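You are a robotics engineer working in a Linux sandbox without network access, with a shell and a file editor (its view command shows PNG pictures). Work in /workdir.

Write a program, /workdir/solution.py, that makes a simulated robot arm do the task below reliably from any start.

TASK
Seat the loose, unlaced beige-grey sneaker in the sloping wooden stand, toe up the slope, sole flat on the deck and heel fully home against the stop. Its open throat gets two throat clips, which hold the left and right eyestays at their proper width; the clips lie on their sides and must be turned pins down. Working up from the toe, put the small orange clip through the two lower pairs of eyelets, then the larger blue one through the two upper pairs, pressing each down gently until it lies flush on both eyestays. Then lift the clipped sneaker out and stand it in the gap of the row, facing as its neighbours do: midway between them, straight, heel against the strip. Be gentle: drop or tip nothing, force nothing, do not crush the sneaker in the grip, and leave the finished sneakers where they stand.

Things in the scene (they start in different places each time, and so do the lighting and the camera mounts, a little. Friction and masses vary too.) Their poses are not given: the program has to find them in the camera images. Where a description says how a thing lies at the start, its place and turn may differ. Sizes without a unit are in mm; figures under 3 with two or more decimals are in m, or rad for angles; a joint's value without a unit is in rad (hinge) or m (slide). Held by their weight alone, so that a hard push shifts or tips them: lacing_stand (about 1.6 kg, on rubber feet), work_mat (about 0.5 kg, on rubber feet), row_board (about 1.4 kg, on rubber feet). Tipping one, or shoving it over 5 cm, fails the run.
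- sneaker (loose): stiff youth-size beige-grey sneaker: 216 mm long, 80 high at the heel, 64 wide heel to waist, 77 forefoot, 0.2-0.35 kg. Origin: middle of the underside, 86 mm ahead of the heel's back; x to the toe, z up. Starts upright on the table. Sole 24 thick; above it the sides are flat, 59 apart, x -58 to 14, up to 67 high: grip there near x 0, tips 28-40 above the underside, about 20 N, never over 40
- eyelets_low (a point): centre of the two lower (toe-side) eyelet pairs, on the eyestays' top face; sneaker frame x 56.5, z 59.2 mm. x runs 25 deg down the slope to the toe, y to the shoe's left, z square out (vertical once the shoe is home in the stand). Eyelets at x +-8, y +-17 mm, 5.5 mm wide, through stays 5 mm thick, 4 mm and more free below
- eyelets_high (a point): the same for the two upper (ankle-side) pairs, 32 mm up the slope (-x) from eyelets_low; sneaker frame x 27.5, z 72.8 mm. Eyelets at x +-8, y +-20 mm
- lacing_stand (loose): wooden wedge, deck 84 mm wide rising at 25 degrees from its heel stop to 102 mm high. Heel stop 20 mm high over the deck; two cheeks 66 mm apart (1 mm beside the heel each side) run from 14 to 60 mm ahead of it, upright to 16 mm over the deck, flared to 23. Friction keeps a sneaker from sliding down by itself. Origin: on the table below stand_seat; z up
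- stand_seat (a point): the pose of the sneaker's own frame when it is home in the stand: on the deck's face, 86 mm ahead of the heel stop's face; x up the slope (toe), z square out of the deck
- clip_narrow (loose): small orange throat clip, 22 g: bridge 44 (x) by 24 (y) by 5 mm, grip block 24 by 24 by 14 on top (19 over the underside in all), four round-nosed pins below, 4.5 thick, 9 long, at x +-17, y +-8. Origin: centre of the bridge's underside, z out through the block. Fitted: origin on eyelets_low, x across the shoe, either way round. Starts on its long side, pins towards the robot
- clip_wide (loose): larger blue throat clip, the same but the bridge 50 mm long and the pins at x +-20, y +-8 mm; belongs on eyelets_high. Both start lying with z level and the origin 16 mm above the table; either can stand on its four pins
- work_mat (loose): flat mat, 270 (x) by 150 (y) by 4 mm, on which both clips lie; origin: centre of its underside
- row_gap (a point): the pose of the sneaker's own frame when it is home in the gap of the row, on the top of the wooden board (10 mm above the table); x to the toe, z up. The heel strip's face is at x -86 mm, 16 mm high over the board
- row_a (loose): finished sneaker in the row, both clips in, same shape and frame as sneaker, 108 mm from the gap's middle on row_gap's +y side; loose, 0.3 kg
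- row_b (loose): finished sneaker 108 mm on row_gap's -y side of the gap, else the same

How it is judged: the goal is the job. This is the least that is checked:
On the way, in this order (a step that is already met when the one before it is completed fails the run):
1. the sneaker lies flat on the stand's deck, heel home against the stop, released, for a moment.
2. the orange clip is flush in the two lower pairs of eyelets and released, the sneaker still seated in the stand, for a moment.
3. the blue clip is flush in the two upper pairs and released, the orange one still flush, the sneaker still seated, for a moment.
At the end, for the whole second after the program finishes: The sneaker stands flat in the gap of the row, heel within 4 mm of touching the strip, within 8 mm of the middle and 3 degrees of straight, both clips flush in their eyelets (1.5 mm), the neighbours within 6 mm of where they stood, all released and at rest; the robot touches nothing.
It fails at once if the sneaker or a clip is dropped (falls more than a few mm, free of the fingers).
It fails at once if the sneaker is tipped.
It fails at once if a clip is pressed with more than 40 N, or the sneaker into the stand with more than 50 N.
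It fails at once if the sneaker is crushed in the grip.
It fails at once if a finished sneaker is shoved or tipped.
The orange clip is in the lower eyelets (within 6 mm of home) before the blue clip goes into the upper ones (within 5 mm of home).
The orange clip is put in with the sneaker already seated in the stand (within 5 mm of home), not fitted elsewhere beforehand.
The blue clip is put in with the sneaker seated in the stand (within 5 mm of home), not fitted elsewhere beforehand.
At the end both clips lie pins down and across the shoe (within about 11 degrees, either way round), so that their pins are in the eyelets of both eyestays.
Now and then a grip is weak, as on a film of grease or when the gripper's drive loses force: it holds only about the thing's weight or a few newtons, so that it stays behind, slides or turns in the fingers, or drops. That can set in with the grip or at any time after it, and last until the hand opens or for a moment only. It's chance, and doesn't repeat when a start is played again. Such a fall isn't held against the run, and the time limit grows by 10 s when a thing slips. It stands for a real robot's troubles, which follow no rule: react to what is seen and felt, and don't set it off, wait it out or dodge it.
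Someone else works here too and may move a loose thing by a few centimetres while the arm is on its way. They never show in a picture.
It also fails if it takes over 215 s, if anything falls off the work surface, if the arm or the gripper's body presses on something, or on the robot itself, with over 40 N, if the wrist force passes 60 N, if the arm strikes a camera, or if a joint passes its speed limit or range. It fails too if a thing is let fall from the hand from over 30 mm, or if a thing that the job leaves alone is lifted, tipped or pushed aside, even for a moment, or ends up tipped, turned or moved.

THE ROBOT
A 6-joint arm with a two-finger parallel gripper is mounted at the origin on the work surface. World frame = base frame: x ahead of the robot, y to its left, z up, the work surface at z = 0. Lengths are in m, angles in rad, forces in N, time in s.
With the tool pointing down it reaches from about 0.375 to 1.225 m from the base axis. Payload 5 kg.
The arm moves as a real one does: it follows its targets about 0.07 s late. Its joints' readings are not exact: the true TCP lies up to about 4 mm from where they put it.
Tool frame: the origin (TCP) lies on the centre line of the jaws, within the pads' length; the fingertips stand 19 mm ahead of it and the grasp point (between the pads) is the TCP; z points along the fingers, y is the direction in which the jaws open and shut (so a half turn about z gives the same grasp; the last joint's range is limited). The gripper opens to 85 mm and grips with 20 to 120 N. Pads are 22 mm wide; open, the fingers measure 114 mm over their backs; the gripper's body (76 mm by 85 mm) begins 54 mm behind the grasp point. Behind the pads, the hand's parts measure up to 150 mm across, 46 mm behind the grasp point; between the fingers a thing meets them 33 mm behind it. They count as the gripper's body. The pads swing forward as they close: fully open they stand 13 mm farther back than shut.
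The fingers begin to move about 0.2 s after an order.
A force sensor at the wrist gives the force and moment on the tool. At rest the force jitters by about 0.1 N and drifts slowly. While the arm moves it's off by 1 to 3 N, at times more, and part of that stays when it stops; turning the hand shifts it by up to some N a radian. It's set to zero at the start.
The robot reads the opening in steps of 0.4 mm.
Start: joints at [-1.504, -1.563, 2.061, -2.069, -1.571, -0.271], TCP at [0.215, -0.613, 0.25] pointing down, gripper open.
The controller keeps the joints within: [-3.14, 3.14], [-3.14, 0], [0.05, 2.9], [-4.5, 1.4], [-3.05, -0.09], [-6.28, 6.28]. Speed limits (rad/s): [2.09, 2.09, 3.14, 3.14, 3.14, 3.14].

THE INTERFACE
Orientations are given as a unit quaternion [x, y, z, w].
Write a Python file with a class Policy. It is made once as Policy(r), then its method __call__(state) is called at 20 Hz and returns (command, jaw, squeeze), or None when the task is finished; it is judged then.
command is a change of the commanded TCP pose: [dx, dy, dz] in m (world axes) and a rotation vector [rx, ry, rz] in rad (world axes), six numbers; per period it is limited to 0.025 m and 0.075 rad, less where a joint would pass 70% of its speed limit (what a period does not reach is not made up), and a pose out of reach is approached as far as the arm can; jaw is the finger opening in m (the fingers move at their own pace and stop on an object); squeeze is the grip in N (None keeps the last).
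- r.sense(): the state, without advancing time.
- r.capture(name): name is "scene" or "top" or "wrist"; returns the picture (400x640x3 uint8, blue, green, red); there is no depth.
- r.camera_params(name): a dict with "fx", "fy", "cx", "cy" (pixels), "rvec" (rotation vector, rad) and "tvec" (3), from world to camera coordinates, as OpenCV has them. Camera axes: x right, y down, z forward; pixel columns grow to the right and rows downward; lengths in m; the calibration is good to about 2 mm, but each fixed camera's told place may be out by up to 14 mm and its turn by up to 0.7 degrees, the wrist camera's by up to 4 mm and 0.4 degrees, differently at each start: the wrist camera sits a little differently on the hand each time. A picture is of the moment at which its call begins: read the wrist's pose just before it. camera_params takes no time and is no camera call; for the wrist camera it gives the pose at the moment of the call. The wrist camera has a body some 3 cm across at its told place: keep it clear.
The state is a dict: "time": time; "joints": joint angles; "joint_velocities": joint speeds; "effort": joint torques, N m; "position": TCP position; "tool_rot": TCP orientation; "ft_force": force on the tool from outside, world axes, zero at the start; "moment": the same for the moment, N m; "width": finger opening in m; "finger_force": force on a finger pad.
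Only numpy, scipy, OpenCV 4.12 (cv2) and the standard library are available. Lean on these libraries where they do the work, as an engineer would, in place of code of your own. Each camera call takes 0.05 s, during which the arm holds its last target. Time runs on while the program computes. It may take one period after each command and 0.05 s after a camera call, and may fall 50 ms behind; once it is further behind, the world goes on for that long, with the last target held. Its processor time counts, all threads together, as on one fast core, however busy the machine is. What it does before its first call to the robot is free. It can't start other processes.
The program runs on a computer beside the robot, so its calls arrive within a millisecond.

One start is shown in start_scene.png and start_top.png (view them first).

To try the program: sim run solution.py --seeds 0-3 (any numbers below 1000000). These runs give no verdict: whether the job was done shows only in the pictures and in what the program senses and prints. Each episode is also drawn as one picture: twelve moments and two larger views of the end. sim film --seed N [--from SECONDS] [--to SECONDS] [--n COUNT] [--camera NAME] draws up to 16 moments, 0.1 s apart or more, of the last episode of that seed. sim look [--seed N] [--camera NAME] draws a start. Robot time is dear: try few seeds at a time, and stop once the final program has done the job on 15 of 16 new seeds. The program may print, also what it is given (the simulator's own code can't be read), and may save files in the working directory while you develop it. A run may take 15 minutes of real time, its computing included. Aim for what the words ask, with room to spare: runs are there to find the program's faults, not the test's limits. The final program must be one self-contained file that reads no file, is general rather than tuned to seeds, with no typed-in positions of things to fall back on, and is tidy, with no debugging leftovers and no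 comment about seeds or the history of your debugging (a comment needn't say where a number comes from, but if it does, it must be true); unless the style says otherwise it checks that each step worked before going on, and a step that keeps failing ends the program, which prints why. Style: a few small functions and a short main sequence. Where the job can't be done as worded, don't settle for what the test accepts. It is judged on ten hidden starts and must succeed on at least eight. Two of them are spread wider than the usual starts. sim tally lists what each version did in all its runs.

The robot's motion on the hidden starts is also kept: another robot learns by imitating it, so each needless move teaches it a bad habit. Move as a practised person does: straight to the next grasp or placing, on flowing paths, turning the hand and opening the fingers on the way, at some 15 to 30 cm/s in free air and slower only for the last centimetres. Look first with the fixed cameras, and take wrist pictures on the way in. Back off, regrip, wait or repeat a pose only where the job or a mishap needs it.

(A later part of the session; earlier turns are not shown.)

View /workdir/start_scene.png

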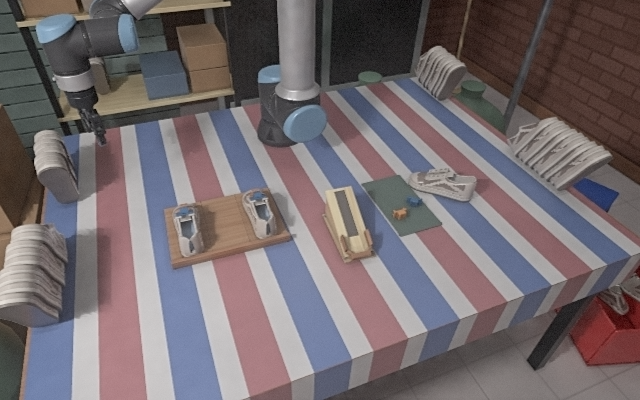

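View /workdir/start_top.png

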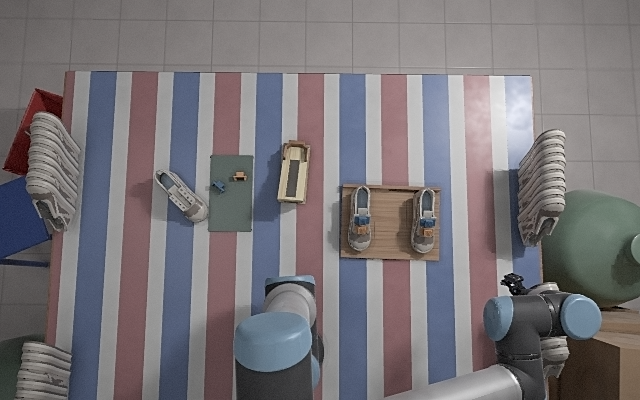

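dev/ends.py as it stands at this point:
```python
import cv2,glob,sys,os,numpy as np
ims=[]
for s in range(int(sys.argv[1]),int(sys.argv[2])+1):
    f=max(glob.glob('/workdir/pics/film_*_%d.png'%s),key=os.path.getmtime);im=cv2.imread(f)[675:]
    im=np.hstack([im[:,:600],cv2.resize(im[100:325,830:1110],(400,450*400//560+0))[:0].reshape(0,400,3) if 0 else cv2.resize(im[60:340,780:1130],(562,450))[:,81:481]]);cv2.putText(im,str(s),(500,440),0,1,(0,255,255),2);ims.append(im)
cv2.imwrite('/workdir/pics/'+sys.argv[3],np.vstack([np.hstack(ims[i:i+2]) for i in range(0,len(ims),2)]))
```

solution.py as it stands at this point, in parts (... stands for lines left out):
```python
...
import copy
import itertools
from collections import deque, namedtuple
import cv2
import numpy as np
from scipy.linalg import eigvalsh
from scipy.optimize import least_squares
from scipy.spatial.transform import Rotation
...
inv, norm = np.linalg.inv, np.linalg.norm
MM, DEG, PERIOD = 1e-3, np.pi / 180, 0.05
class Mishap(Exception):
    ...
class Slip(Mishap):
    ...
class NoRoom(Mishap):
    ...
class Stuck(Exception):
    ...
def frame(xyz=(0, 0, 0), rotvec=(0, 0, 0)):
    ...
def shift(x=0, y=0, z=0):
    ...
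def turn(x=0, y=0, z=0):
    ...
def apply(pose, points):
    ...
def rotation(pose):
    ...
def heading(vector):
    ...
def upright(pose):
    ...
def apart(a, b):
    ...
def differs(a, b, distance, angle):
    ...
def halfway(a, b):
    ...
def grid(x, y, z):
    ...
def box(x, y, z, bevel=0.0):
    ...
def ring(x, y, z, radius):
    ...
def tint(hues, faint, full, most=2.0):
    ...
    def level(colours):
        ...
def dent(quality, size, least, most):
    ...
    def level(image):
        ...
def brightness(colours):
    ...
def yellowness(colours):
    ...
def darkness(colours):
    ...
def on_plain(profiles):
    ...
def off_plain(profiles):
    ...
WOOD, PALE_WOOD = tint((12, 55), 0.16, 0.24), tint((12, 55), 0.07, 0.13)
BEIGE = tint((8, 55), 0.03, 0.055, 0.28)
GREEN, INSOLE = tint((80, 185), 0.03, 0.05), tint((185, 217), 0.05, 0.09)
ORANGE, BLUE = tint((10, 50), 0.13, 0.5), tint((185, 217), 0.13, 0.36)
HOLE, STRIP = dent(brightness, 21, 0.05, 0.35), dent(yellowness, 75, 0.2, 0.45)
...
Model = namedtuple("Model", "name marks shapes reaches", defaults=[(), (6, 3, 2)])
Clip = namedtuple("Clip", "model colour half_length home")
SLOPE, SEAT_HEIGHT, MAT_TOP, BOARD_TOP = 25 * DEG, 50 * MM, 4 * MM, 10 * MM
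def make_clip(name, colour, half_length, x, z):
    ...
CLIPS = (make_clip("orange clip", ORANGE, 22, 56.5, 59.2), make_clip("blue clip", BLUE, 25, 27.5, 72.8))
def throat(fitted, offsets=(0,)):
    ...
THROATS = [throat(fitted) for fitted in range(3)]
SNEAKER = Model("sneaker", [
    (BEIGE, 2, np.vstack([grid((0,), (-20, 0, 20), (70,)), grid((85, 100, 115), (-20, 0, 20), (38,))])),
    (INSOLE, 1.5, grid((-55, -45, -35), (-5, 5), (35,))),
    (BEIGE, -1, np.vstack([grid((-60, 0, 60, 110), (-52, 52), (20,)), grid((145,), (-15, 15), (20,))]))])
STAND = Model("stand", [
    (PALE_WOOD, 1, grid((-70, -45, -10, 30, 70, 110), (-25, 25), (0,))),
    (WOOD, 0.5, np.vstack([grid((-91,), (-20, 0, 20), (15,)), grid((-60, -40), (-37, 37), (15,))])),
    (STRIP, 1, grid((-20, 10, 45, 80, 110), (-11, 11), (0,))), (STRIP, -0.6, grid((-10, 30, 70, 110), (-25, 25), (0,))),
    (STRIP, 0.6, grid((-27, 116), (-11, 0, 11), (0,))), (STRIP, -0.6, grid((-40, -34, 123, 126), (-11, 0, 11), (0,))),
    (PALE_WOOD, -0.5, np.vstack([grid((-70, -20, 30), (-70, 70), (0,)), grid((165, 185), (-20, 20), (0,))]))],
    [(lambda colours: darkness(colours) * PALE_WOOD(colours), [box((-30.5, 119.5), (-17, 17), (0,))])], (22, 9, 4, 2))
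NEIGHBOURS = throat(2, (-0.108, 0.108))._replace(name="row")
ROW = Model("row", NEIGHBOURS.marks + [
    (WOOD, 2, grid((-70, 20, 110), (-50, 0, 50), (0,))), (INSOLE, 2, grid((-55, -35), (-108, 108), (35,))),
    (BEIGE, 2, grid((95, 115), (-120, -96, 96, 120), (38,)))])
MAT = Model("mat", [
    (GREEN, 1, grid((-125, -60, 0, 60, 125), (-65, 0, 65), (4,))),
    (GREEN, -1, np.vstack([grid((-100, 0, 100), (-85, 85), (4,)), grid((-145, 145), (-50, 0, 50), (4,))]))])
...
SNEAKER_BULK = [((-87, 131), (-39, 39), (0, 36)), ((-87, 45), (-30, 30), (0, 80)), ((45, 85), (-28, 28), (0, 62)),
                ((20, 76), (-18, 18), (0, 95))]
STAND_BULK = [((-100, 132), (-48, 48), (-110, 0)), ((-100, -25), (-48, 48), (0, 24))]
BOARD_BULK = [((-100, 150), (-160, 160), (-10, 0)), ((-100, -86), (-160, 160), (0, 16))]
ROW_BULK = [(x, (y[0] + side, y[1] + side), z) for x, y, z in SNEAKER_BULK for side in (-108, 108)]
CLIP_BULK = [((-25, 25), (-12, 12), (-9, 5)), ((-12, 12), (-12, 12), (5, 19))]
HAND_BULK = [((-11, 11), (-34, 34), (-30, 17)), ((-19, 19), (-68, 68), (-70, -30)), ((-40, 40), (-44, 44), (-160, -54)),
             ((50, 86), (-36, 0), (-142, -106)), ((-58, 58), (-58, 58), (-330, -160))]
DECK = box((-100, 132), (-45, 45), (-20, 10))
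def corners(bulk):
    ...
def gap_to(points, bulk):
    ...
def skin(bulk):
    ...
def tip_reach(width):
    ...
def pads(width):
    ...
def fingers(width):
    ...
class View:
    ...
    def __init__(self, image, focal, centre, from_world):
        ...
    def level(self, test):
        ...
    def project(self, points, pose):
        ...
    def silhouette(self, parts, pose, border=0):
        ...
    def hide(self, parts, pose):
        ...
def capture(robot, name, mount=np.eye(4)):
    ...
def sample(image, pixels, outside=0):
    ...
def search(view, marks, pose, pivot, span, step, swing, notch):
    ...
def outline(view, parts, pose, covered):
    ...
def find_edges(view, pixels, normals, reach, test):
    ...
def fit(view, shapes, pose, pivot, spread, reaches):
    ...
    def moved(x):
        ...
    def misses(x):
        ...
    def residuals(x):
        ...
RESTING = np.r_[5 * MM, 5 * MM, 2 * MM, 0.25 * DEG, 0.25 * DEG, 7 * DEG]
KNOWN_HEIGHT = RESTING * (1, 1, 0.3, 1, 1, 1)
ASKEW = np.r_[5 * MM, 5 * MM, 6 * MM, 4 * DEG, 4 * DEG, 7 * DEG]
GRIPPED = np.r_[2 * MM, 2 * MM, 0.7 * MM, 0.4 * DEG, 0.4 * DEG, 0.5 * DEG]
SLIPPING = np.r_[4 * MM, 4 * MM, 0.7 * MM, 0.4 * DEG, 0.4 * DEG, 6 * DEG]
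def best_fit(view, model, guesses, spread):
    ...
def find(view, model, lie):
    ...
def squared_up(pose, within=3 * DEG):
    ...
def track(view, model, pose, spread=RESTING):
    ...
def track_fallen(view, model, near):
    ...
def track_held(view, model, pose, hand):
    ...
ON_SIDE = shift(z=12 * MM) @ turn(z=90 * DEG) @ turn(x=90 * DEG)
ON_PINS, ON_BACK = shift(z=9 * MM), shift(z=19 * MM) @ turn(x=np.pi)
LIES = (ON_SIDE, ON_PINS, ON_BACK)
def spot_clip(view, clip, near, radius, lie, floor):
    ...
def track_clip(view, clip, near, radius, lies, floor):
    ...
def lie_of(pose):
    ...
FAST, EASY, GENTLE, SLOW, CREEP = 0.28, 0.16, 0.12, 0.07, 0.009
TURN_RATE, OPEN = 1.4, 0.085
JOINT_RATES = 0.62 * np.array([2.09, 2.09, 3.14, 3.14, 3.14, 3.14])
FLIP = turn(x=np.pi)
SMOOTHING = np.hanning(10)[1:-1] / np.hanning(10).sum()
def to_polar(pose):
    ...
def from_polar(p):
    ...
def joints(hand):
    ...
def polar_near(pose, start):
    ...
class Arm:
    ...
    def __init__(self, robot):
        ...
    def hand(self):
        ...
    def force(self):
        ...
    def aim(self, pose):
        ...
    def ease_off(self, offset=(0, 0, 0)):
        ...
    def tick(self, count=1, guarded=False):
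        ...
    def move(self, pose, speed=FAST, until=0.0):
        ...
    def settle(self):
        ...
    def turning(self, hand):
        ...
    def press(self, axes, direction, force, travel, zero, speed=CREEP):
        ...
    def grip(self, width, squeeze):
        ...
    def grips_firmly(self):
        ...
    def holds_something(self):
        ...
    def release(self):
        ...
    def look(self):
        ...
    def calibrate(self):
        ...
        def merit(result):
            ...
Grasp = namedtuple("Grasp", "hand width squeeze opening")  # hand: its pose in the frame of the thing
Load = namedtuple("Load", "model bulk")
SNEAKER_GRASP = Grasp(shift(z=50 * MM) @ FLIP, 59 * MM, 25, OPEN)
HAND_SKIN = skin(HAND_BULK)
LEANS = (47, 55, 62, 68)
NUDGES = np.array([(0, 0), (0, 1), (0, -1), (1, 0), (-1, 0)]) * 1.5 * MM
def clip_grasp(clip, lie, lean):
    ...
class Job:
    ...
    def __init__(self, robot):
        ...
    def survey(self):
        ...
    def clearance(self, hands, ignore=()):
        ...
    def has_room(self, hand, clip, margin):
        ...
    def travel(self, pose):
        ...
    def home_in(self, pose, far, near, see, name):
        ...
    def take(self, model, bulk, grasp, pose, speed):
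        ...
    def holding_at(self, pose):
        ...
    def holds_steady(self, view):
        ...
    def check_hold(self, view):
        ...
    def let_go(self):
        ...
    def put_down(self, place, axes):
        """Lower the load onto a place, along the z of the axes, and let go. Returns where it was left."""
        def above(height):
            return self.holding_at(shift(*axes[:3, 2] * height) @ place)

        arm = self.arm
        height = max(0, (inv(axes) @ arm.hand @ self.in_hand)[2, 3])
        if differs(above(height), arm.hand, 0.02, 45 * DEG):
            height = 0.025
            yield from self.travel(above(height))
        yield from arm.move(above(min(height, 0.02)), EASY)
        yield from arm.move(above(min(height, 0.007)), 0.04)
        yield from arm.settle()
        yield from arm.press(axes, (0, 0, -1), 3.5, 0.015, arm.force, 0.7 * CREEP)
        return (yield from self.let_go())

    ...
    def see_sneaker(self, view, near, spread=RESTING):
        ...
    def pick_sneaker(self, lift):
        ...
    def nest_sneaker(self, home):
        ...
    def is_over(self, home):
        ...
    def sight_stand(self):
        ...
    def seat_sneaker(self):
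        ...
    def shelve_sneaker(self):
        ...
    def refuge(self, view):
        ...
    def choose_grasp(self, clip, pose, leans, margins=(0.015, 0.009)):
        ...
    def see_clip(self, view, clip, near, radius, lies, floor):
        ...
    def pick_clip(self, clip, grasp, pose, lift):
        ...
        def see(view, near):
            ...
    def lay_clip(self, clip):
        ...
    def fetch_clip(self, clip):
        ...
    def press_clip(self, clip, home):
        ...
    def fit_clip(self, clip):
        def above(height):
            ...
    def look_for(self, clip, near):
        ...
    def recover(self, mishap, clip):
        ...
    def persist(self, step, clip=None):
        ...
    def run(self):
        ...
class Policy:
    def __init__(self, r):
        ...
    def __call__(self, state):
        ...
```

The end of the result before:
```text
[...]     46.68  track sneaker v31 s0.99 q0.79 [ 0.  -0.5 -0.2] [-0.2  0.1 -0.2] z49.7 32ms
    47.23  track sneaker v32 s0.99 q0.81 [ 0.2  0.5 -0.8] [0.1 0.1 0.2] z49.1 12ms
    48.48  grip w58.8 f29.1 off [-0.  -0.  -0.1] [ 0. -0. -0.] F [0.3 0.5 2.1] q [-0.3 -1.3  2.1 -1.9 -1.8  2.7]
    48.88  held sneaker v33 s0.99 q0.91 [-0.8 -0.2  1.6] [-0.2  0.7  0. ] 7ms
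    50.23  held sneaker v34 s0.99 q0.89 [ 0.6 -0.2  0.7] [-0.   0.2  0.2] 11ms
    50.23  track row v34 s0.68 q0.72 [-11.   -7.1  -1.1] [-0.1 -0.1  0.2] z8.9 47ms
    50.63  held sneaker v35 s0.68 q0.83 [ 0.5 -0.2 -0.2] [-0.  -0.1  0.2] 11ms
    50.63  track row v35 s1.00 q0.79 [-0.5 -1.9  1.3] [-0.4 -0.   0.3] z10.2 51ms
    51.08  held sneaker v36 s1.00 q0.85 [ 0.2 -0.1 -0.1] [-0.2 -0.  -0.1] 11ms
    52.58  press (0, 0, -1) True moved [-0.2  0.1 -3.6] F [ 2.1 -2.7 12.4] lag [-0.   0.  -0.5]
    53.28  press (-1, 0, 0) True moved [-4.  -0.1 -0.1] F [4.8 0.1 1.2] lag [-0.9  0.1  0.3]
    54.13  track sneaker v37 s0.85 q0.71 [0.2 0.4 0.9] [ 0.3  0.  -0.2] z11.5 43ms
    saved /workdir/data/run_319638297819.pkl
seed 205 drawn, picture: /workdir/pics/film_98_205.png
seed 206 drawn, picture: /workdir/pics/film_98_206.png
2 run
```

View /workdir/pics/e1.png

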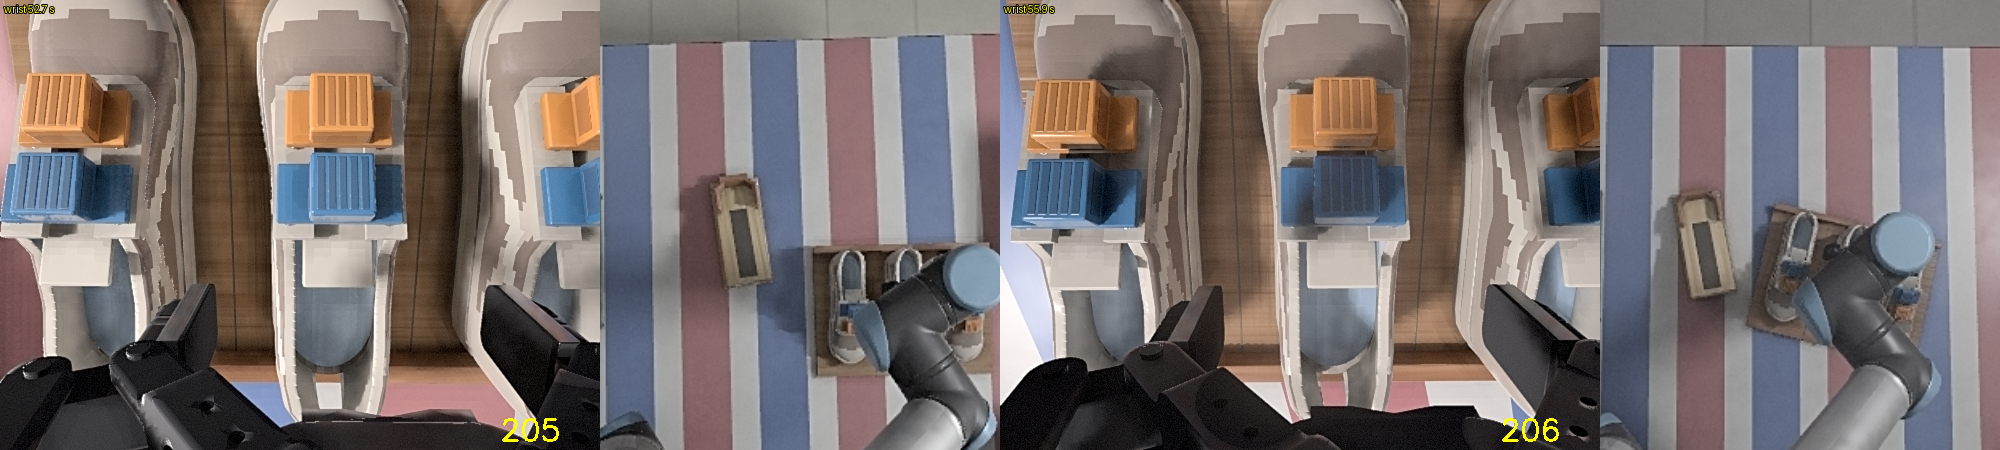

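```bash
cd /workdir && python3 - <<'E'
s=open('solution.py').read()
a='''        yield from arm.move(above(min(height, 0.007)), 0.04)
        yield from arm.settle()
        yield from arm.press(axes, (0, 0, -1), 3.5, 0.015, arm.force, 0.7 * CREEP)
'''
b='''        height = min(height, 0.007)
        yield from arm.move(above(height), 0.04)
        yield from arm.settle()
        yield from arm.press(axes, (0, 0, -1), 3.5, height + 0.006, arm.force, 0.7 * CREEP)
'''
assert a in s
open('solution.py','w').write(s.replace(a,b))
E
python3 -m pyflakes solution.py; awk 'length>120' solution.py; cp solution.py dev/v22.py; sim run solution.py --seeds 300-307 2>&1 | grep -v drawn | cut -c1-260; python3 dev/ends.py 300 307 e1.png
```

View /workdir/pics/e1.png

```text
seed 300: ran (55.73 s, 1.03 s of it while the program computed)
  peaks (forces smoothed over 0.04 s; joint_speed as a share of its limit): {'wrist_N': 13.14, 'joint_speed': 0.5}; upsets: ['sneaker was moved 15 mm at 5.1 s']
  printed:
    7.5 s: the grip has given way
    21.9 s: the grip has given way
seed 301: ran (44.44 s, 0.89 s of it while the program computed)
  peaks (forces smoothed over 0.04 s; joint_speed as a share of its limit): {'wrist_N': 11.53, 'joint_speed': 0.51}; upsets: ['sneaker was moved 23 mm at 5.0 s']
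seed 302: ran (42.68 s, 0.88 s of it while the program computed)
  peaks (forces smoothed over 0.04 s; joint_speed as a share of its limit): {'wrist_N': 11.86, 'joint_speed': 0.46}; upsets: ['lacing_stand was moved 35 mm at 3.8 s']
seed 303: ran (47.99 s, 0.84 s of it while the program computed)
  peaks (forces smoothed over 0.04 s; joint_speed as a share of its limit): {'wrist_N': 12.09, 'joint_speed': 0.49}
  printed:
    35.0 s: the grip has given way
seed 304: ran (44.31 s, 0.91 s of it while the program computed)
  peaks (forces smoothed over 0.04 s; joint_speed as a share of its limit): {'wrist_N': 13.33, 'joint_speed': 0.49}
seed 305: ran (48.65 s, 0.9 s of it while the program computed)
  peaks (forces smoothed over 0.04 s; joint_speed as a share of its limit): {'wrist_N': 13.01, 'joint_speed': 0.6}; upsets: ['sneaker was moved 32 mm at 4.8 s']
seed 306: ran (44.4 s, 0.9 s of it while the program computed)
  peaks (forces smoothed over 0.04 s; joint_speed as a share of its limit): {'wrist_N': 12.32, 'joint_speed': 0.53}; upsets: ['sneaker was moved 31 mm at 5.0 s']
seed 307: ran (49.22 s, 0.87 s of it while the program computed)
  peaks (forces smoothed over 0.04 s; joint_speed as a share of its limit): {'wrist_N': 13.73, 'joint_speed': 0.53}
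  printed:
    35.4 s: the sneaker has slipped in the fingers
8 run
```

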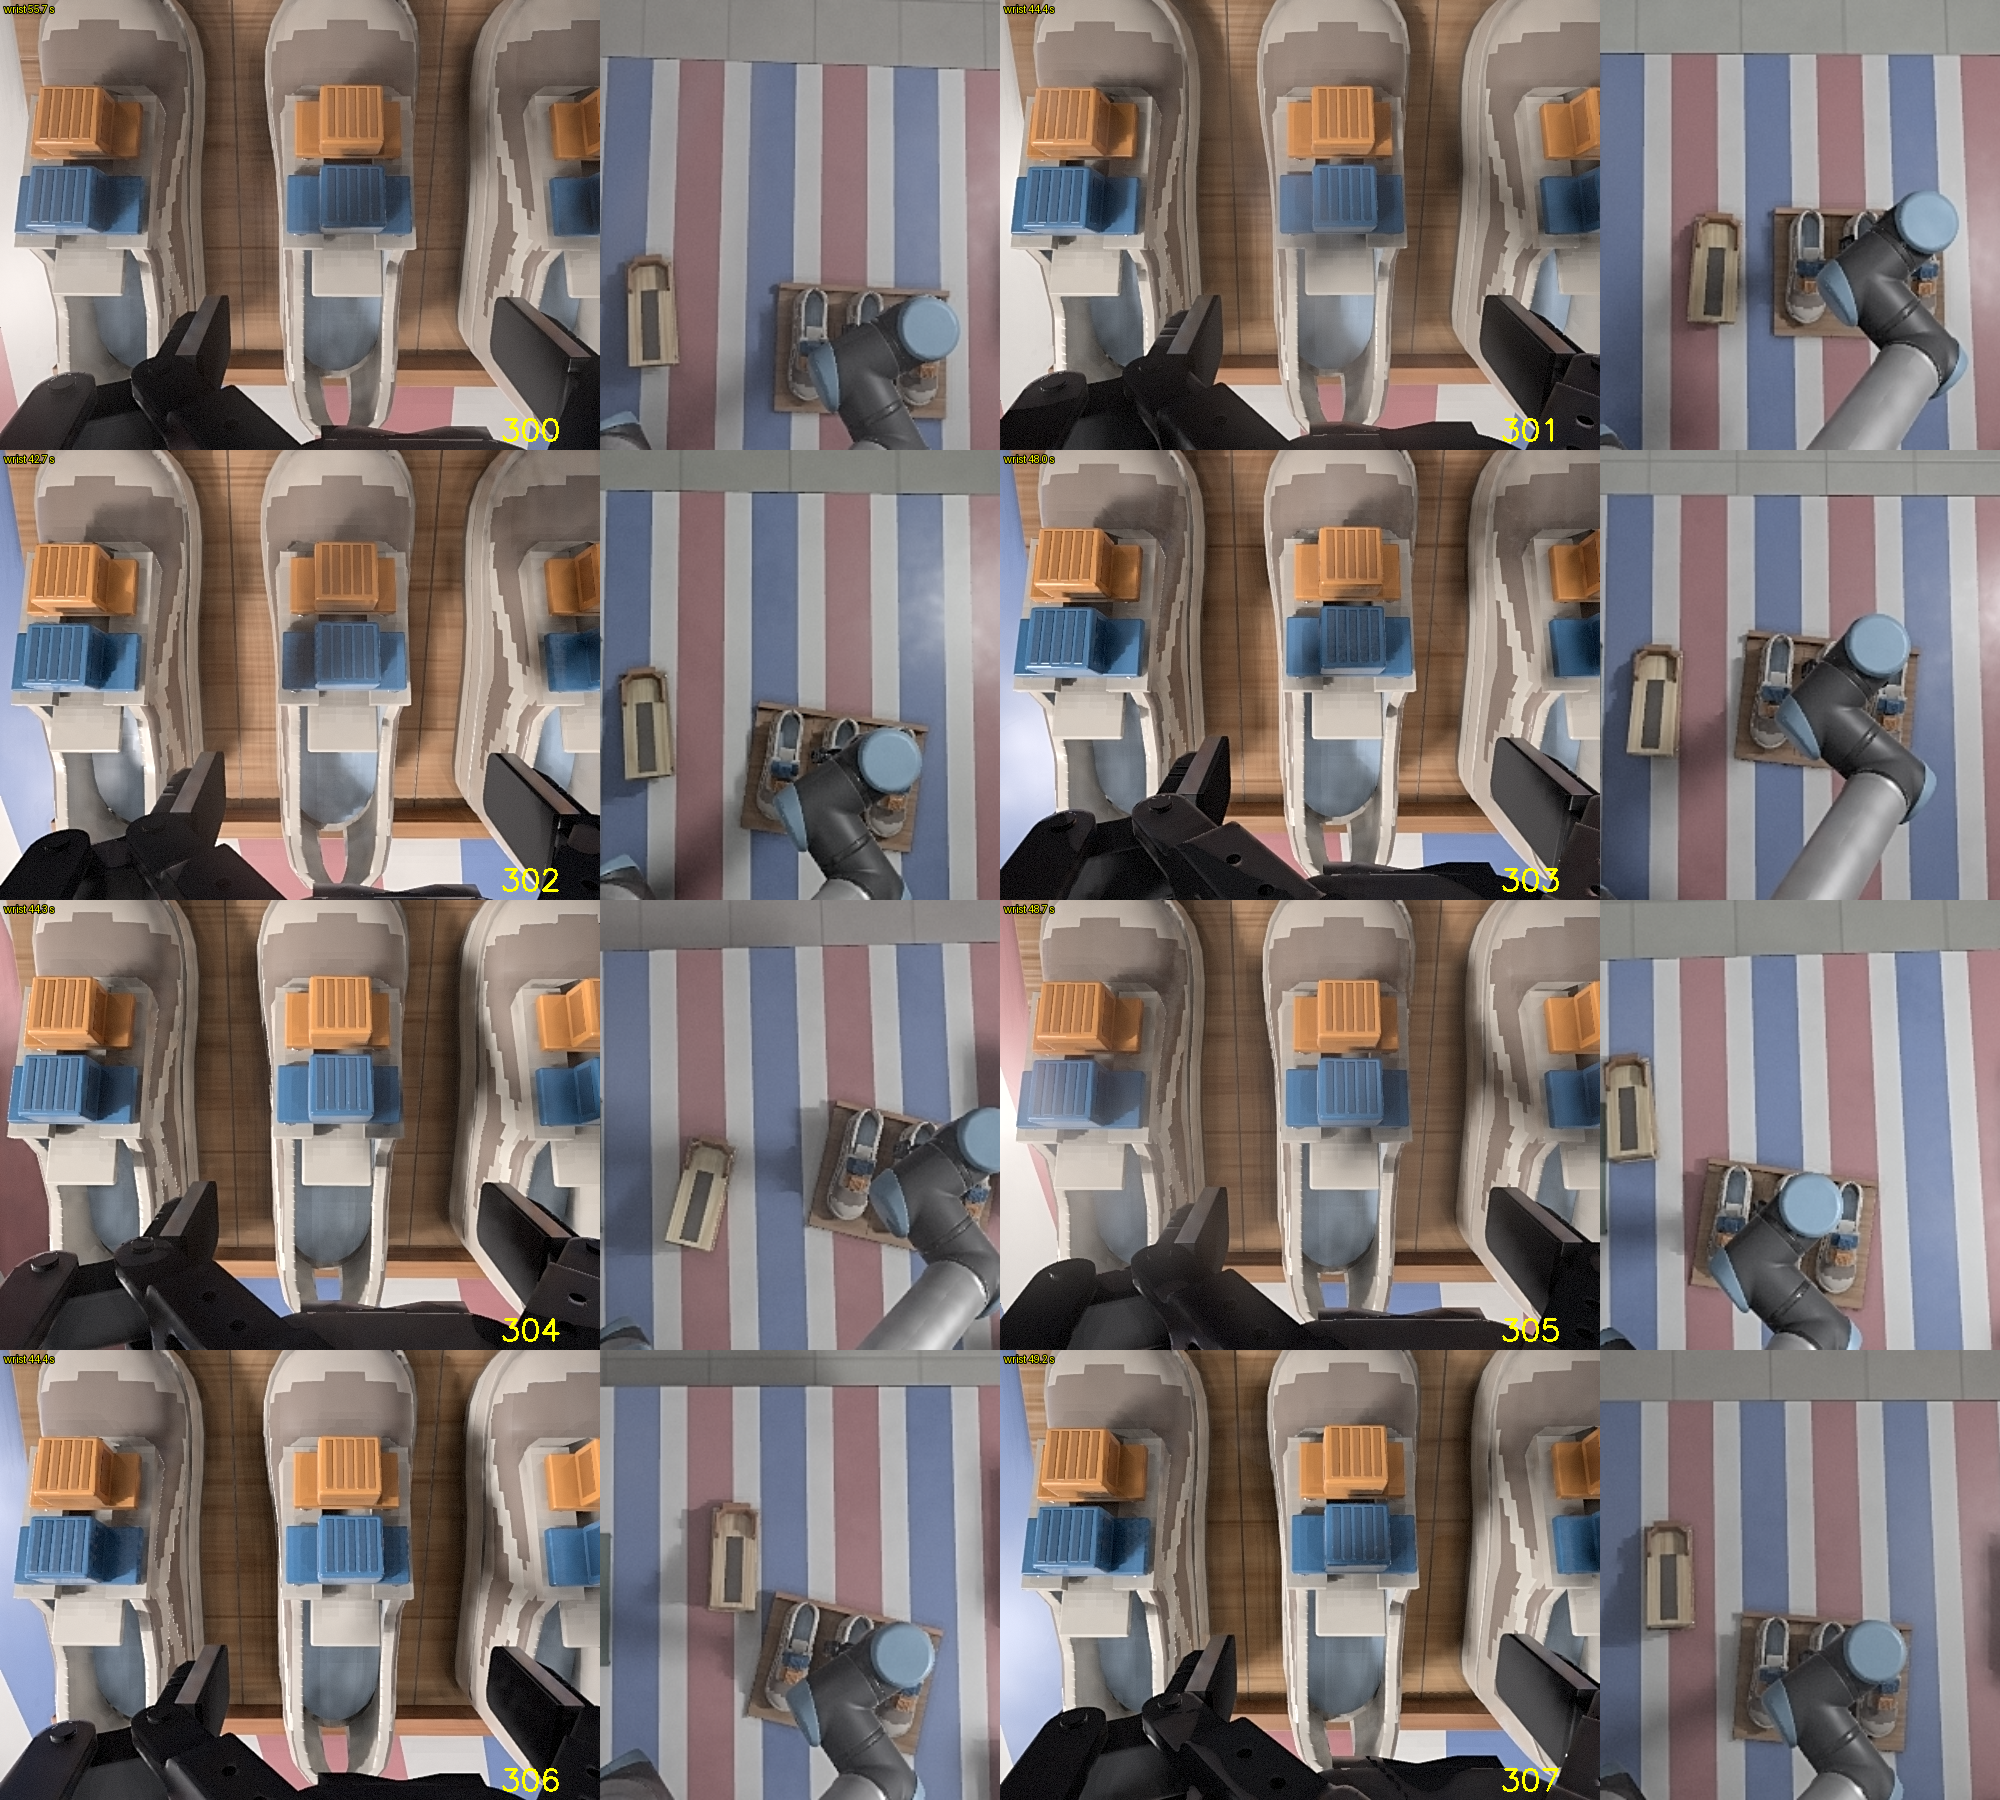

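```bash
cd /workdir && sim run solution.py --seeds 308-315 2>&1 | grep -v drawn | cut -c1-260; python3 dev/ends.py 308 315 e2.png
```

View /workdir/pics/e2.png

```text
seed 308: ran (50.05 s, 1.05 s of it while the program computed)
  peaks (forces smoothed over 0.04 s; joint_speed as a share of its limit): {'wrist_N': 13.1, 'joint_speed': 0.54}; upsets: ['sneaker was moved 21 mm at 4.8 s']
  printed:
    17.7 s: the grip has given way
    31.1 s: there is no room for the hand at the blue clip
seed 309: ran (58.39 s, 1.09 s of it while the program computed)
  peaks (forces smoothed over 0.04 s; joint_speed as a share of its limit): {'wrist_N': 16.66, 'joint_speed': 0.49}
  printed:
    17.4 s: the grip has given way
    44.6 s: the sneaker has slipped in the fingers
seed 310: ran (42.1 s, 0.9 s of it while the program computed)
  peaks (forces smoothed over 0.04 s; joint_speed as a share of its limit): {'wrist_N': 13.27, 'joint_speed': 0.46}
seed 311: ran (44.03 s, 0.88 s of it while the program computed)
  peaks (forces smoothed over 0.04 s; joint_speed as a share of its limit): {'wrist_N': 13.53, 'joint_speed': 0.56}
seed 312: ran (49.84 s, 0.89 s of it while the program computed)
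  peaks (forces smoothed over 0.04 s; joint_speed as a share of its limit): {'wrist_N': 14.92, 'joint_speed': 0.6}; upsets: ['sneaker was moved 31 mm at 5.1 s']
seed 313: ran (56.15 s, 0.85 s of it while the program computed)
  peaks (forces smoothed over 0.04 s; joint_speed as a share of its limit): {'wrist_N': 11.81, 'joint_speed': 0.53}; upsets: ['sneaker was moved 16 mm at 5.3 s']
  printed:
    8.4 s: the grip has given way
    42.6 s: the grip has given way
seed 314: ran (50.01 s, 0.86 s of it while the program computed)
  peaks (forces smoothed over 0.04 s; joint_speed as a share of its limit): {'wrist_N': 11.35, 'joint_speed': 0.47}; upsets: ['sneaker was moved 18 mm at 5.4 s']
  printed:
    36.5 s: the grip has given way
seed 315: ran (54.48 s, 1.27 s of it while the program computed)
  peaks (forces smoothed over 0.04 s; joint_speed as a share of its limit): {'wrist_N': 12.96, 'joint_speed': 0.48}
  printed:
    7.6 s: the grip has given way
    14.0 s: the grip has given way
8 run
```

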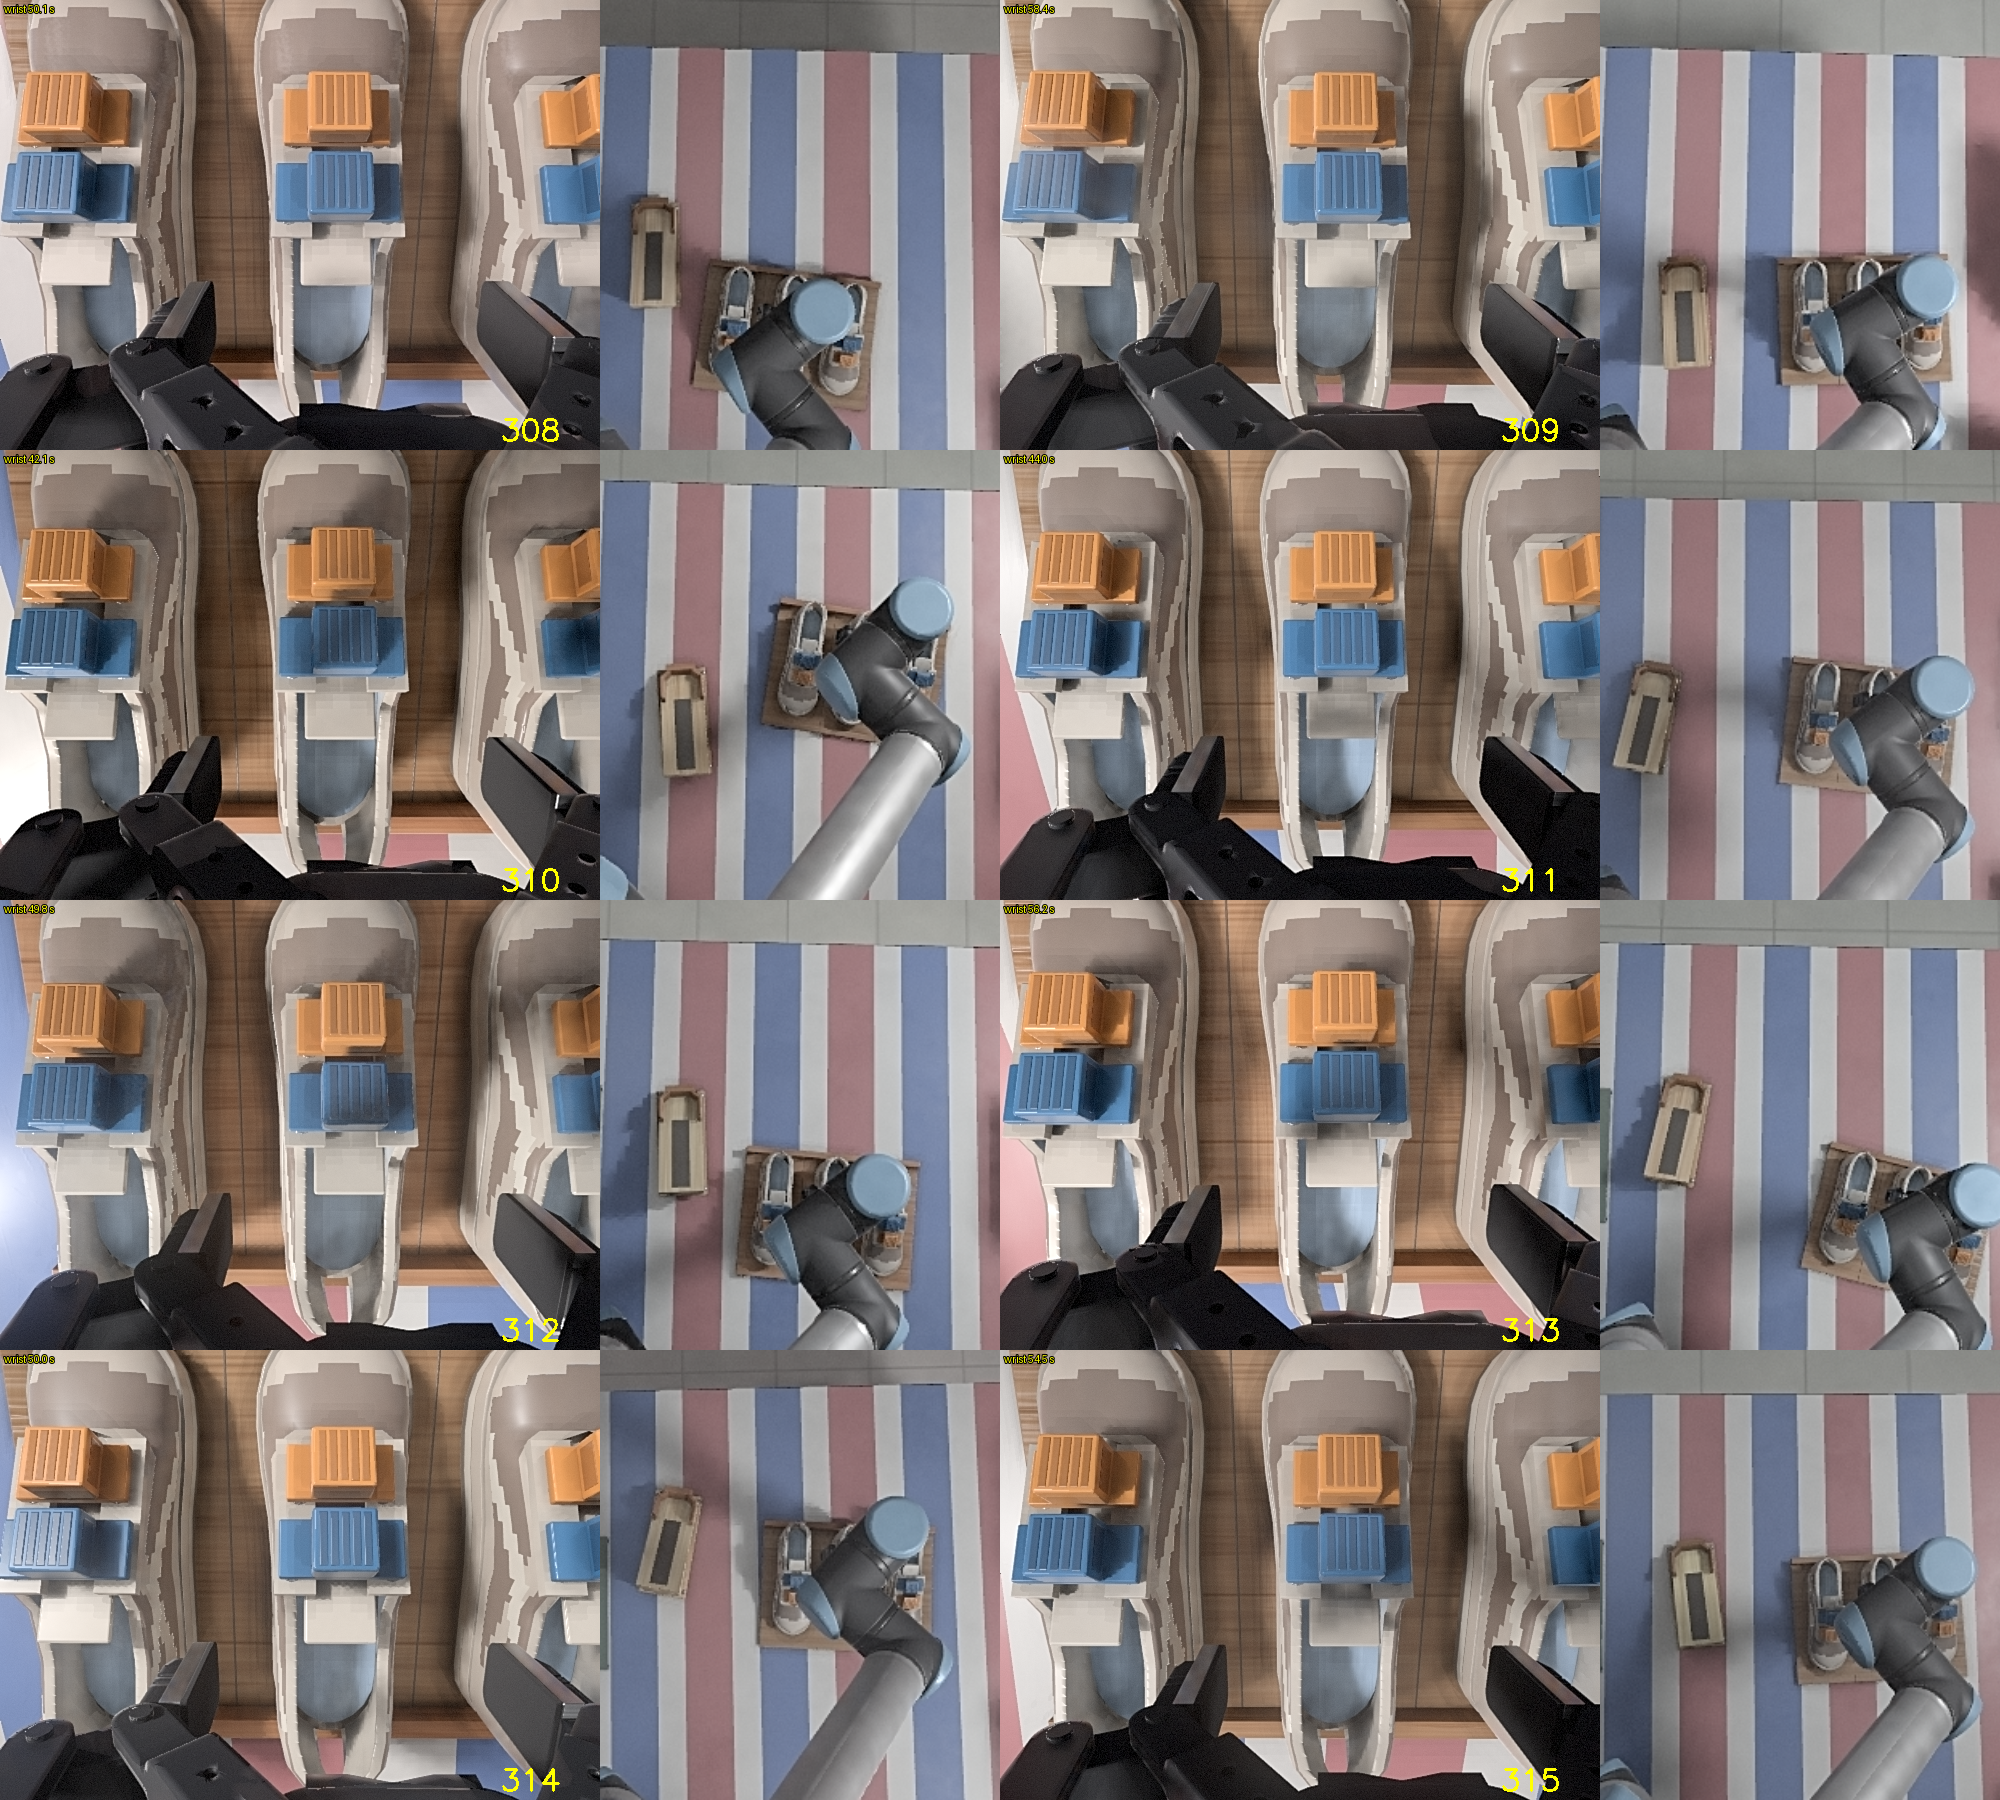

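```bash
cd /workdir && sim tally | tail -14 | cut -c1-330; cmp solution.py dev/v22.py && echo same; wc -l solution.py; grep -n -i "seed\|open(\|debug\|pickle" solution.py
```

```text
versions 1-12: 35 runs
version 13, dev/dbg.py: 8 runs, on seeds 10-17; peak wrist force 24 N, highest fall 3 mm, largest shift of a thing to be left alone 0 mm
version 14, dev/dbg.py: 8 runs, on seeds 11,17-23; peak wrist force 14 N, highest fall 1 mm, largest shift of a thing to be left alone 0 mm
version 15, dev/dbg.py: 2 runs, on seeds 19,23; peak wrist force 13 N, highest fall 80 mm, largest shift of a thing to be left alone 0 mm
version 16, dev/dbg.py: 2 runs, on seeds 11,13; peak wrist force 13 N, highest fall 4 mm, largest shift of a thing to be left alone 0 mm
version 17, dev/dbg.py: 2 runs, on seeds 8-9; peak wrist force 13 N, highest fall 40 mm, largest shift of a thing to be left alone 0 mm
version 18, dev/dbg.py: 8 runs, on seeds 24-31; peak wrist force 24 N, highest fall 1 mm, largest shift of a thing to be left alone 0 mm
version 19, dev/dbg.py: 4 runs, on seeds 14,26-27,32; peak wrist force 14 N, highest fall 1 mm, largest shift of a thing to be left alone 0 mm
version 20, solution.py: 16 runs, on seeds 100-115; peak wrist force 18 N, highest fall 1 mm, largest shift of a thing to be left alone 0 mm
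version 21, solution.py: 8 runs, on seeds 200-207; peak wrist force 60 N, highest fall 1 mm, largest shift of a thing to be left alone 169 mm
version 22, dev/dbg.py: 3 runs, on seeds 205-207; peak wrist force 30 N, highest fall 1 mm, largest shift of a thing to be left alone 169 mm
version 23, dev/dbg.py: 2 runs, on seeds 205-206; peak wrist force 12 N, highest fall 1 mm, largest shift of a thing to be left alone 0 mm
version 24, solution.py as it stands: 16 runs, on seeds 300-315; peak wrist force 17 N, highest fall 1 mm, largest shift of a thing to be left alone 0 mm
same
1114 solution.py
```

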